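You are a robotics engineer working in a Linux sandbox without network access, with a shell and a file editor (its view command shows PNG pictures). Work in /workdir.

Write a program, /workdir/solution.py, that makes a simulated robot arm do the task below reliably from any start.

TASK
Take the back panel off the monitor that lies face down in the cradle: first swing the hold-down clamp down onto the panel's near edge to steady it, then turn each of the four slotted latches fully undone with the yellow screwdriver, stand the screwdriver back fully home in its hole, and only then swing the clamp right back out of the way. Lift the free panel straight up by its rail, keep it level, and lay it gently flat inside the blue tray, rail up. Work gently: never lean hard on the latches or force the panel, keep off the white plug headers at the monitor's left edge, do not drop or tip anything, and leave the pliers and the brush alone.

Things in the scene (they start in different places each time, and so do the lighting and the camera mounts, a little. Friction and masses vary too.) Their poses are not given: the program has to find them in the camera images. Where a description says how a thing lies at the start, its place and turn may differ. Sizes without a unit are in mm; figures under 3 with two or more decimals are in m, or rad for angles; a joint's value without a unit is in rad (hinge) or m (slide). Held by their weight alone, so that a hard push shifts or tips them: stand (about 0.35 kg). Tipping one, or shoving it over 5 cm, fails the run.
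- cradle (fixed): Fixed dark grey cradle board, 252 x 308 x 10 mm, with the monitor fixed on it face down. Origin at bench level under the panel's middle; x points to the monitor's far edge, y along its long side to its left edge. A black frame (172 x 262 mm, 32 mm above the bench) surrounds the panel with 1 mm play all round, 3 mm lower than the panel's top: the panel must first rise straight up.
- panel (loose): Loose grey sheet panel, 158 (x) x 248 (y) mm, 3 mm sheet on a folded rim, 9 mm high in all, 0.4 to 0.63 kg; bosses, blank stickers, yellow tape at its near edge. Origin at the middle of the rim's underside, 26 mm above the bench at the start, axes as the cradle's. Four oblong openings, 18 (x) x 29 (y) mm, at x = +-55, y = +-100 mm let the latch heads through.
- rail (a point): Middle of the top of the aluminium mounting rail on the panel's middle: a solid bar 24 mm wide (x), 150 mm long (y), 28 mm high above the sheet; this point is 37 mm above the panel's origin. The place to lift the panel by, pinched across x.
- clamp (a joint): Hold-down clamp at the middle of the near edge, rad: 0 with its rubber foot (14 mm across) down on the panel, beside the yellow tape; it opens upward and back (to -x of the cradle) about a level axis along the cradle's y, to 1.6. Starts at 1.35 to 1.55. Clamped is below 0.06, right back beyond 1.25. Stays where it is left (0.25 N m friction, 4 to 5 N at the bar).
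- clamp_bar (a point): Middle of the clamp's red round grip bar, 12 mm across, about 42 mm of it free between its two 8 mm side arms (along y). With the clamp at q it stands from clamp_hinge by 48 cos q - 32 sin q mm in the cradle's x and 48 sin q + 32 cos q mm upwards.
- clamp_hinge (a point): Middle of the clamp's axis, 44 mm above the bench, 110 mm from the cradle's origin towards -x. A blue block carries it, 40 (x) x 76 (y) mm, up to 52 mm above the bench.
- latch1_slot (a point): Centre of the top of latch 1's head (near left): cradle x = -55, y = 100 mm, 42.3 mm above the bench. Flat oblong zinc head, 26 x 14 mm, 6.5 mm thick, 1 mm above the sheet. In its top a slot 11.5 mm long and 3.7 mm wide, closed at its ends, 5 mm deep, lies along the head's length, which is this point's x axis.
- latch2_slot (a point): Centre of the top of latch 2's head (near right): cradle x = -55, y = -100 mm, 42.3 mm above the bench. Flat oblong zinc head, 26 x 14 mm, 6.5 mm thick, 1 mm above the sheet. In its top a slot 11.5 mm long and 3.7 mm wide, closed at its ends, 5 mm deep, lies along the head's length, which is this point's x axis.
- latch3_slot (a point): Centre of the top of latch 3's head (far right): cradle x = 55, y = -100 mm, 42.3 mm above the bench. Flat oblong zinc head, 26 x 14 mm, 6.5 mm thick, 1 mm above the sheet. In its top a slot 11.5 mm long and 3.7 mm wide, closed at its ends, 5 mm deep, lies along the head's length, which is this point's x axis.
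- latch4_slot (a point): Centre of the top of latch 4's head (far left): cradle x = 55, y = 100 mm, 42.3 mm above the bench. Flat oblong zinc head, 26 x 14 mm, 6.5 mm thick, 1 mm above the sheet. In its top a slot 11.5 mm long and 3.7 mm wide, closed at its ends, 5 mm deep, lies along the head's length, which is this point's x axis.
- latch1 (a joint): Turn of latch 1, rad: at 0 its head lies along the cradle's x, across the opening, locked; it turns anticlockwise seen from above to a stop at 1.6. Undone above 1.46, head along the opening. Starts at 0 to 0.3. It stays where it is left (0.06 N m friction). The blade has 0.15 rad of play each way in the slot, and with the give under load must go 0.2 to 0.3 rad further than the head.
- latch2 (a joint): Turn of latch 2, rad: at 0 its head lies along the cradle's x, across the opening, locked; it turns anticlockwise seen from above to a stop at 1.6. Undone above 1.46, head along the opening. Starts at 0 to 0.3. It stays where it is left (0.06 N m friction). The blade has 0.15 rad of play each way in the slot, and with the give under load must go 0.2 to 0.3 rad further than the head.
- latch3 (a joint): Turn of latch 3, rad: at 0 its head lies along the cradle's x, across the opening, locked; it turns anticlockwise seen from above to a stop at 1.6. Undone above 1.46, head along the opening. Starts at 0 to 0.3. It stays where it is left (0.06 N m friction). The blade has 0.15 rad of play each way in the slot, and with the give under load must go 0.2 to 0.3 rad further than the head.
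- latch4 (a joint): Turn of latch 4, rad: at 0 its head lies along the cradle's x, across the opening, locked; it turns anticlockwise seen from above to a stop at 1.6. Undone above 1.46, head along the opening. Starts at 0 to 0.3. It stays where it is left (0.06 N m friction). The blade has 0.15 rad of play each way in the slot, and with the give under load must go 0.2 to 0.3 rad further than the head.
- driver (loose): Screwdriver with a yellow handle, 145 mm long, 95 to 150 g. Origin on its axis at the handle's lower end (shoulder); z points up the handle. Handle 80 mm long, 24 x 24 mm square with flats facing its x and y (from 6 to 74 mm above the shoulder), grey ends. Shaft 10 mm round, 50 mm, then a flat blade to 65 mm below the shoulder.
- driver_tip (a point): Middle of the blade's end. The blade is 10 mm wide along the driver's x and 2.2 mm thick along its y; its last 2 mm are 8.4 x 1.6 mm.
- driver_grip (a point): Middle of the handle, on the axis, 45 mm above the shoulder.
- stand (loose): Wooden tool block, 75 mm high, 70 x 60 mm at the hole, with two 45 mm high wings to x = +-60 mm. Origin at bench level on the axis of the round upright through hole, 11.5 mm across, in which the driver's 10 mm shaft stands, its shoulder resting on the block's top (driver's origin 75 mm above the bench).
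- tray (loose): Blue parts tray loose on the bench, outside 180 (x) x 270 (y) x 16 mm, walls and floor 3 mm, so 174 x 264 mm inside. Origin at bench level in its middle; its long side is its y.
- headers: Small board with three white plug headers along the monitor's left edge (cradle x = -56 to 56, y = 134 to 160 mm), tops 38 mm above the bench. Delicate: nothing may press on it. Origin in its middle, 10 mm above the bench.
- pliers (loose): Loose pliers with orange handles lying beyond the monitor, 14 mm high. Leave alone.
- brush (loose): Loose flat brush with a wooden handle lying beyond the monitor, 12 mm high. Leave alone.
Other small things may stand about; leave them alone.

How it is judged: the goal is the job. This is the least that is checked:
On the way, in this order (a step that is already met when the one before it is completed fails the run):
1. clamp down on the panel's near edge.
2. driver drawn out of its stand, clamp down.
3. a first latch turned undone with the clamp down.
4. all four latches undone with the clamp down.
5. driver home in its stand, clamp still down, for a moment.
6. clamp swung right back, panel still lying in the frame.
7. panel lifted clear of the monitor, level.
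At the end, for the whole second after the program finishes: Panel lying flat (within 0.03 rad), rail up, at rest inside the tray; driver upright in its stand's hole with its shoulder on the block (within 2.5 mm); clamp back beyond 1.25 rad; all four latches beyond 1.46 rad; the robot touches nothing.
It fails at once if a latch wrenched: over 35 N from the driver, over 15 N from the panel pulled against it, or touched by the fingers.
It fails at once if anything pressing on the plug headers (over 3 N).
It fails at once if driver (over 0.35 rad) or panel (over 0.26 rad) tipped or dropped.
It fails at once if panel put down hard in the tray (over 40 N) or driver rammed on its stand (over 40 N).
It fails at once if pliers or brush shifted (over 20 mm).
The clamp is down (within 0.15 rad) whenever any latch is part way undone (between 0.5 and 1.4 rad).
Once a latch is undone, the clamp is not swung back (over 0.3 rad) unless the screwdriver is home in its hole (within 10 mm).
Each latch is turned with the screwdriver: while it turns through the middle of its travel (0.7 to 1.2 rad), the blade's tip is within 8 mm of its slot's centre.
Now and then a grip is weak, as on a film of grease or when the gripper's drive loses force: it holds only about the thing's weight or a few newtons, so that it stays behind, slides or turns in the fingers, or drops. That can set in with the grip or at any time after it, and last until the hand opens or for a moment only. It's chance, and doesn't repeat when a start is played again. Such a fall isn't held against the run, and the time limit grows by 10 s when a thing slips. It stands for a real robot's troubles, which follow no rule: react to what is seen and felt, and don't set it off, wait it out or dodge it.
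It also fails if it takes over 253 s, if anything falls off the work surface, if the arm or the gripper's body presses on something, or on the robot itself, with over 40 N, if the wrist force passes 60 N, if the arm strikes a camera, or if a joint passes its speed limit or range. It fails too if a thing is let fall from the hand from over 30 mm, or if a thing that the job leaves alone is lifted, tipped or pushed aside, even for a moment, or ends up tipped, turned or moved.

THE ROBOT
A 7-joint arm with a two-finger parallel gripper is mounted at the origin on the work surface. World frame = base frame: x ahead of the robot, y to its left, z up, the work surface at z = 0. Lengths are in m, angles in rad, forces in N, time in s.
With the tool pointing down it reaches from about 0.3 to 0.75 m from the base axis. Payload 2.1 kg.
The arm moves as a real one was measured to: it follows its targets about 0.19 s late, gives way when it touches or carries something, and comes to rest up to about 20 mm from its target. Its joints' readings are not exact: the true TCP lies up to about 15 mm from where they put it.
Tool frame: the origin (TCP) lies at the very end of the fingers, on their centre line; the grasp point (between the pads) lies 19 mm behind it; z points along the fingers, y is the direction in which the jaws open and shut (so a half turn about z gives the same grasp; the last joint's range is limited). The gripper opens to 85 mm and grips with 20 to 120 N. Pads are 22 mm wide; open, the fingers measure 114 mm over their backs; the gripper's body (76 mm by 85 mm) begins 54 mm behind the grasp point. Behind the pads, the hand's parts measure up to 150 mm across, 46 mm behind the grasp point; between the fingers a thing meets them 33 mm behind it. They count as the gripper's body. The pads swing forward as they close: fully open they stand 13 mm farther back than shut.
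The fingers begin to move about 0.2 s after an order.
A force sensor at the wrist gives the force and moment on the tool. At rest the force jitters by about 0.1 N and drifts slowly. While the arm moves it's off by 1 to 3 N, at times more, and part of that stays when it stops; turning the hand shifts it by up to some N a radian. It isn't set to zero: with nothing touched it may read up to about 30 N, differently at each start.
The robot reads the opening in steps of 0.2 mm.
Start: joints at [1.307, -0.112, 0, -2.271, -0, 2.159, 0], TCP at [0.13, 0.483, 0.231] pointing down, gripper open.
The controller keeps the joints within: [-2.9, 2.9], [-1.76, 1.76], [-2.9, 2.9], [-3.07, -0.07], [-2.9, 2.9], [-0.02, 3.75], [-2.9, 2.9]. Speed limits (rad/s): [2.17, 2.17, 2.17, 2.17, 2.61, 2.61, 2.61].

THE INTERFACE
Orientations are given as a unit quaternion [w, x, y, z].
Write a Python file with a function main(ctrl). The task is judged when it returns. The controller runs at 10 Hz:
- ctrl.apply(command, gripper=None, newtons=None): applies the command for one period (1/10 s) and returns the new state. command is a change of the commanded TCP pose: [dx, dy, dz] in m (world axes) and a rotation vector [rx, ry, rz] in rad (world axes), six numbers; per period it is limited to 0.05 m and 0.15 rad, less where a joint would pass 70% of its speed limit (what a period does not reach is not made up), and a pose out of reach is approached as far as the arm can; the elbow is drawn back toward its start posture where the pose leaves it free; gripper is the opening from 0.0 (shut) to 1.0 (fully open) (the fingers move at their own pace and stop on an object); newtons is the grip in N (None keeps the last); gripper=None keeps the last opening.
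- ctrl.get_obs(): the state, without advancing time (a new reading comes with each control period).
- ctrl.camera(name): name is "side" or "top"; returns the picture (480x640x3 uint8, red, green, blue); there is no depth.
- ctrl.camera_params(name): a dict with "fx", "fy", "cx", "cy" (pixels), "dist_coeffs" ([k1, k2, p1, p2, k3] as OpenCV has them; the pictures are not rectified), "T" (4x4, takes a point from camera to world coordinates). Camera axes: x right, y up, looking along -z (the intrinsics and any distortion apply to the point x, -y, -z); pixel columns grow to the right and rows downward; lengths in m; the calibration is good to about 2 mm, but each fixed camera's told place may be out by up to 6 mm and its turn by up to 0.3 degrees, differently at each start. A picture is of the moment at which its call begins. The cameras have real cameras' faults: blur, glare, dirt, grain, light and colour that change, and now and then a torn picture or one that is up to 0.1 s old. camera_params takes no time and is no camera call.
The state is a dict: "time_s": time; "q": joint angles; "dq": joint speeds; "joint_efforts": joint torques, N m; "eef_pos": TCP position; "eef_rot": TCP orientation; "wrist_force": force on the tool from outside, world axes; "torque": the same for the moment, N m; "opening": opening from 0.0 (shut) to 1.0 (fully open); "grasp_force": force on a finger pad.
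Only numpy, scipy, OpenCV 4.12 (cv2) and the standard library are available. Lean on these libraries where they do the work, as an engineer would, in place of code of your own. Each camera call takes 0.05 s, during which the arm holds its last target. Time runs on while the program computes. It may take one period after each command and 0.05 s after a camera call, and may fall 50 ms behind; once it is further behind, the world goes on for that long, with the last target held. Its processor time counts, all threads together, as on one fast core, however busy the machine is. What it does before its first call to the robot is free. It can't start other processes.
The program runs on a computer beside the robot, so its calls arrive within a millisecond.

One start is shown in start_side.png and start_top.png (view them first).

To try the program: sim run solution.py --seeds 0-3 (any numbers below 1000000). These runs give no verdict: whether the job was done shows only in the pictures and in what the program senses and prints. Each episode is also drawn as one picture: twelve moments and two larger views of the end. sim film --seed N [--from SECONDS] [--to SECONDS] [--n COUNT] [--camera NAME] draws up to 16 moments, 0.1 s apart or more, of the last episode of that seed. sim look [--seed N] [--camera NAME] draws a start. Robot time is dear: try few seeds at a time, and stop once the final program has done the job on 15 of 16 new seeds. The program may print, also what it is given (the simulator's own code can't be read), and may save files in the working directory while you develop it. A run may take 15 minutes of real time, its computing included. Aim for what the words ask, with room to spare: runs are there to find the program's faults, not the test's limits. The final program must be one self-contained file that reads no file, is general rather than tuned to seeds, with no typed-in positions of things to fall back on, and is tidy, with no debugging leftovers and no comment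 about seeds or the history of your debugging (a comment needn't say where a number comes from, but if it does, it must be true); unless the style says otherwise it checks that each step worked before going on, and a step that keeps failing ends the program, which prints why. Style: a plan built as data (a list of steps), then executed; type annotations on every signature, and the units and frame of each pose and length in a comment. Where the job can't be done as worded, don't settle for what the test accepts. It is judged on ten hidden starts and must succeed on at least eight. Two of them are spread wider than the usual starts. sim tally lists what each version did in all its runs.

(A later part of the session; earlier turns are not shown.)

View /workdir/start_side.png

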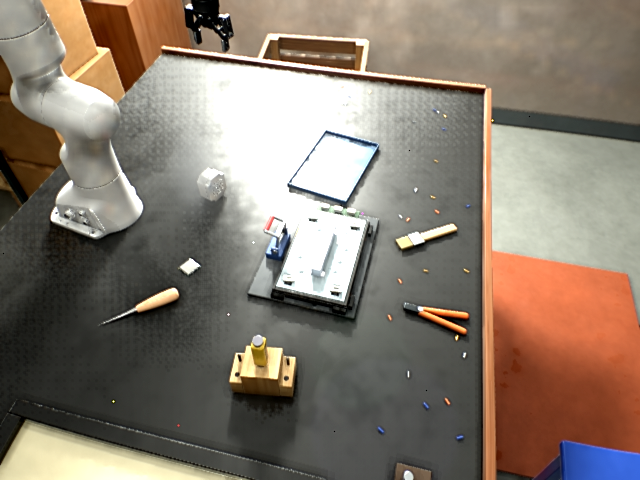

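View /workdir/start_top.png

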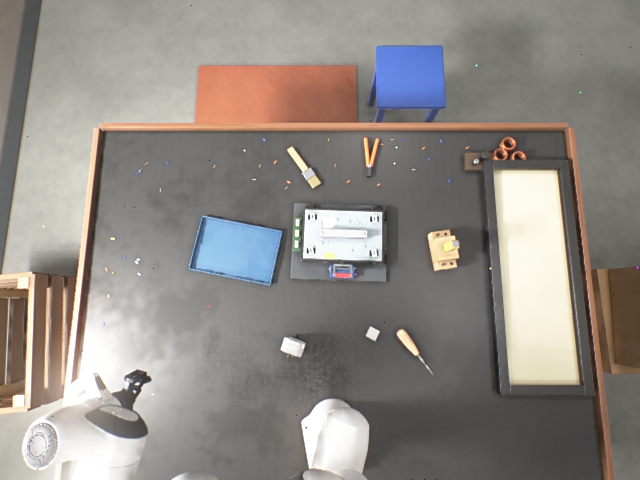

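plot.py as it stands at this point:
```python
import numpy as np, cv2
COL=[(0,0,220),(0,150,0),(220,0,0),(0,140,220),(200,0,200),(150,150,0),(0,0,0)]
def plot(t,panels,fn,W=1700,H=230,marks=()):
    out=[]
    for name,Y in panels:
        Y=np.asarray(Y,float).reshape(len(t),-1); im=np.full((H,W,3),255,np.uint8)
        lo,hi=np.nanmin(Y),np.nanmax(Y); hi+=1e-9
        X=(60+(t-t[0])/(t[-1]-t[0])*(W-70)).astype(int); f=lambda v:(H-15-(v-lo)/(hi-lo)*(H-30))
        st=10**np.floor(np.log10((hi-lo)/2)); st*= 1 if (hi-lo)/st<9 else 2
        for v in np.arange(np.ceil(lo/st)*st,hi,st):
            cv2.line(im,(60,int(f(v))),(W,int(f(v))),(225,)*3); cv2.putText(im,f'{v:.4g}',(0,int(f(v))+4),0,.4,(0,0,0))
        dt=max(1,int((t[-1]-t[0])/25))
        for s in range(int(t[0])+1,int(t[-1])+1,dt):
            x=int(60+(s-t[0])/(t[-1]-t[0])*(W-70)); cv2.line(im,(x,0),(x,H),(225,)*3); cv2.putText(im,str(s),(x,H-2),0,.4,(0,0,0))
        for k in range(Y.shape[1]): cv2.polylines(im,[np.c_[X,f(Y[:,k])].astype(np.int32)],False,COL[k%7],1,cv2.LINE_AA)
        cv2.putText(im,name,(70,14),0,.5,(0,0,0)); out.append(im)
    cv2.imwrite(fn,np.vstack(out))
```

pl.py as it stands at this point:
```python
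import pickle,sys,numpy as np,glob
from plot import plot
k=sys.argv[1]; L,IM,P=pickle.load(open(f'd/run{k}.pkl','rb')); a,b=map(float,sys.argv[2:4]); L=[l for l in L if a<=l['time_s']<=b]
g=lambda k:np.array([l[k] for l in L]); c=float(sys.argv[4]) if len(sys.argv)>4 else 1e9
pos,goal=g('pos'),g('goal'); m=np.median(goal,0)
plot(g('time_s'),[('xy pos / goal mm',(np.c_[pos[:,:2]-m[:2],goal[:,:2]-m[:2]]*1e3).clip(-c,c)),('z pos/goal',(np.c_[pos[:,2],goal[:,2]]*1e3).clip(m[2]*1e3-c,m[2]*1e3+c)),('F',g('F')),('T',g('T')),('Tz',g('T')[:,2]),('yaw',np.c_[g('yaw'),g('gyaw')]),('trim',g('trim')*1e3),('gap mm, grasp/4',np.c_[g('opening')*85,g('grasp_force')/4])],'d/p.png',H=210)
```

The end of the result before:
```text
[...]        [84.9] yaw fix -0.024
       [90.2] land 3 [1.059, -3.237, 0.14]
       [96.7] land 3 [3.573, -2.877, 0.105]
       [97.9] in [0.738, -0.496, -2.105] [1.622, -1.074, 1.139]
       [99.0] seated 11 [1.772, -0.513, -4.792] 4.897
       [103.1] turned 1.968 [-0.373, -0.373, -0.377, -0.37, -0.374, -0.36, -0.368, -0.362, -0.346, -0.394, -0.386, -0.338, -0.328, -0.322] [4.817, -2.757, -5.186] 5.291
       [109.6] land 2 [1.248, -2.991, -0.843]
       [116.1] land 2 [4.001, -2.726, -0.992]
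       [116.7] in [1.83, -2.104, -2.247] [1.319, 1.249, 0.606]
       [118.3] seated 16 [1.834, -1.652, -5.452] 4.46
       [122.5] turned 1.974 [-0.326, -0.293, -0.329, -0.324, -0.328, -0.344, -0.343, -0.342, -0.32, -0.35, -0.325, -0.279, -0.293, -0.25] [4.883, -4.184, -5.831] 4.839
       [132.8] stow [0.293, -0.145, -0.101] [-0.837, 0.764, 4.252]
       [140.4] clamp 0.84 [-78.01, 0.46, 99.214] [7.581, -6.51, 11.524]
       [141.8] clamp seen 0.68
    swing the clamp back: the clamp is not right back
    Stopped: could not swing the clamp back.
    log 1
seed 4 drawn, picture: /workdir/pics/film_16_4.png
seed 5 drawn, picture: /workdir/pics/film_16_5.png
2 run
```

```bash
cd /workdir; cat > pl.py <<'E'
import pickle,sys,numpy as np,glob
from plot import plot
from scipy.spatial.transform import Rotation as R
k=sys.argv[1]; L,IM,P=pickle.load(open(f'd/run{k}.pkl','rb')); a,b=map(float,sys.argv[2:4]); L=[l for l in L if a<=l['time_s']<=b]
g=lambda k:np.array([l[k] for l in L]); c=float(sys.argv[4]) if len(sys.argv)>4 else 1e9; yaw=float(sys.argv[5]) if len(sys.argv)>5 else 0
M=R.from_euler('z',yaw).as_matrix()
pos,goal=g('pos')@M,g('goal')@M; m=np.median(goal,0); zz=R.from_quat(g('eef_rot'),scalar_first=True).apply([0,0,1])@M
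plot(g('time_s'),[('xy pos / goal mm',(np.c_[pos[:,:2]-m[:2],goal[:,:2]-m[:2]]*1e3).clip(-c,c)),('z pos/goal',(np.c_[pos[:,2],goal[:,2]]*1e3).clip(m[2]*1e3-c,m[2]*1e3+c)),('F',g('F')@M),('tilt',zz[:,:2]*1e3),('Tz',g('T')[:,2]),('yaw',np.c_[g('yaw'),g('gyaw')]),('trim',g('trim')[:,:3]@M*1e3),('gap mm, grasp/4',np.c_[g('opening')*85,g('grasp_force')/4])],'d/p.png',H=200)
E
python3 pl.py 1 87 104 8 -.63; cp d/p.png d/p1.png; python3 pl.py 1 43 58 40 -.616
cat > crop.py <<'E'
import pickle,sys,cv2,numpy as np
L,IM,P=pickle.load(open(f'd/run{sys.argv[1]}.pkl','rb')); print([(round(t,1),n) for t,n,_ in IM])
E
sim film --seed 4 --from 137 --to 138 --n 1 --camera side
```

View /workdir/d/p1.png

View /workdir/d/p.png

```text
picture: /workdir/pics/part_0_4.png
```

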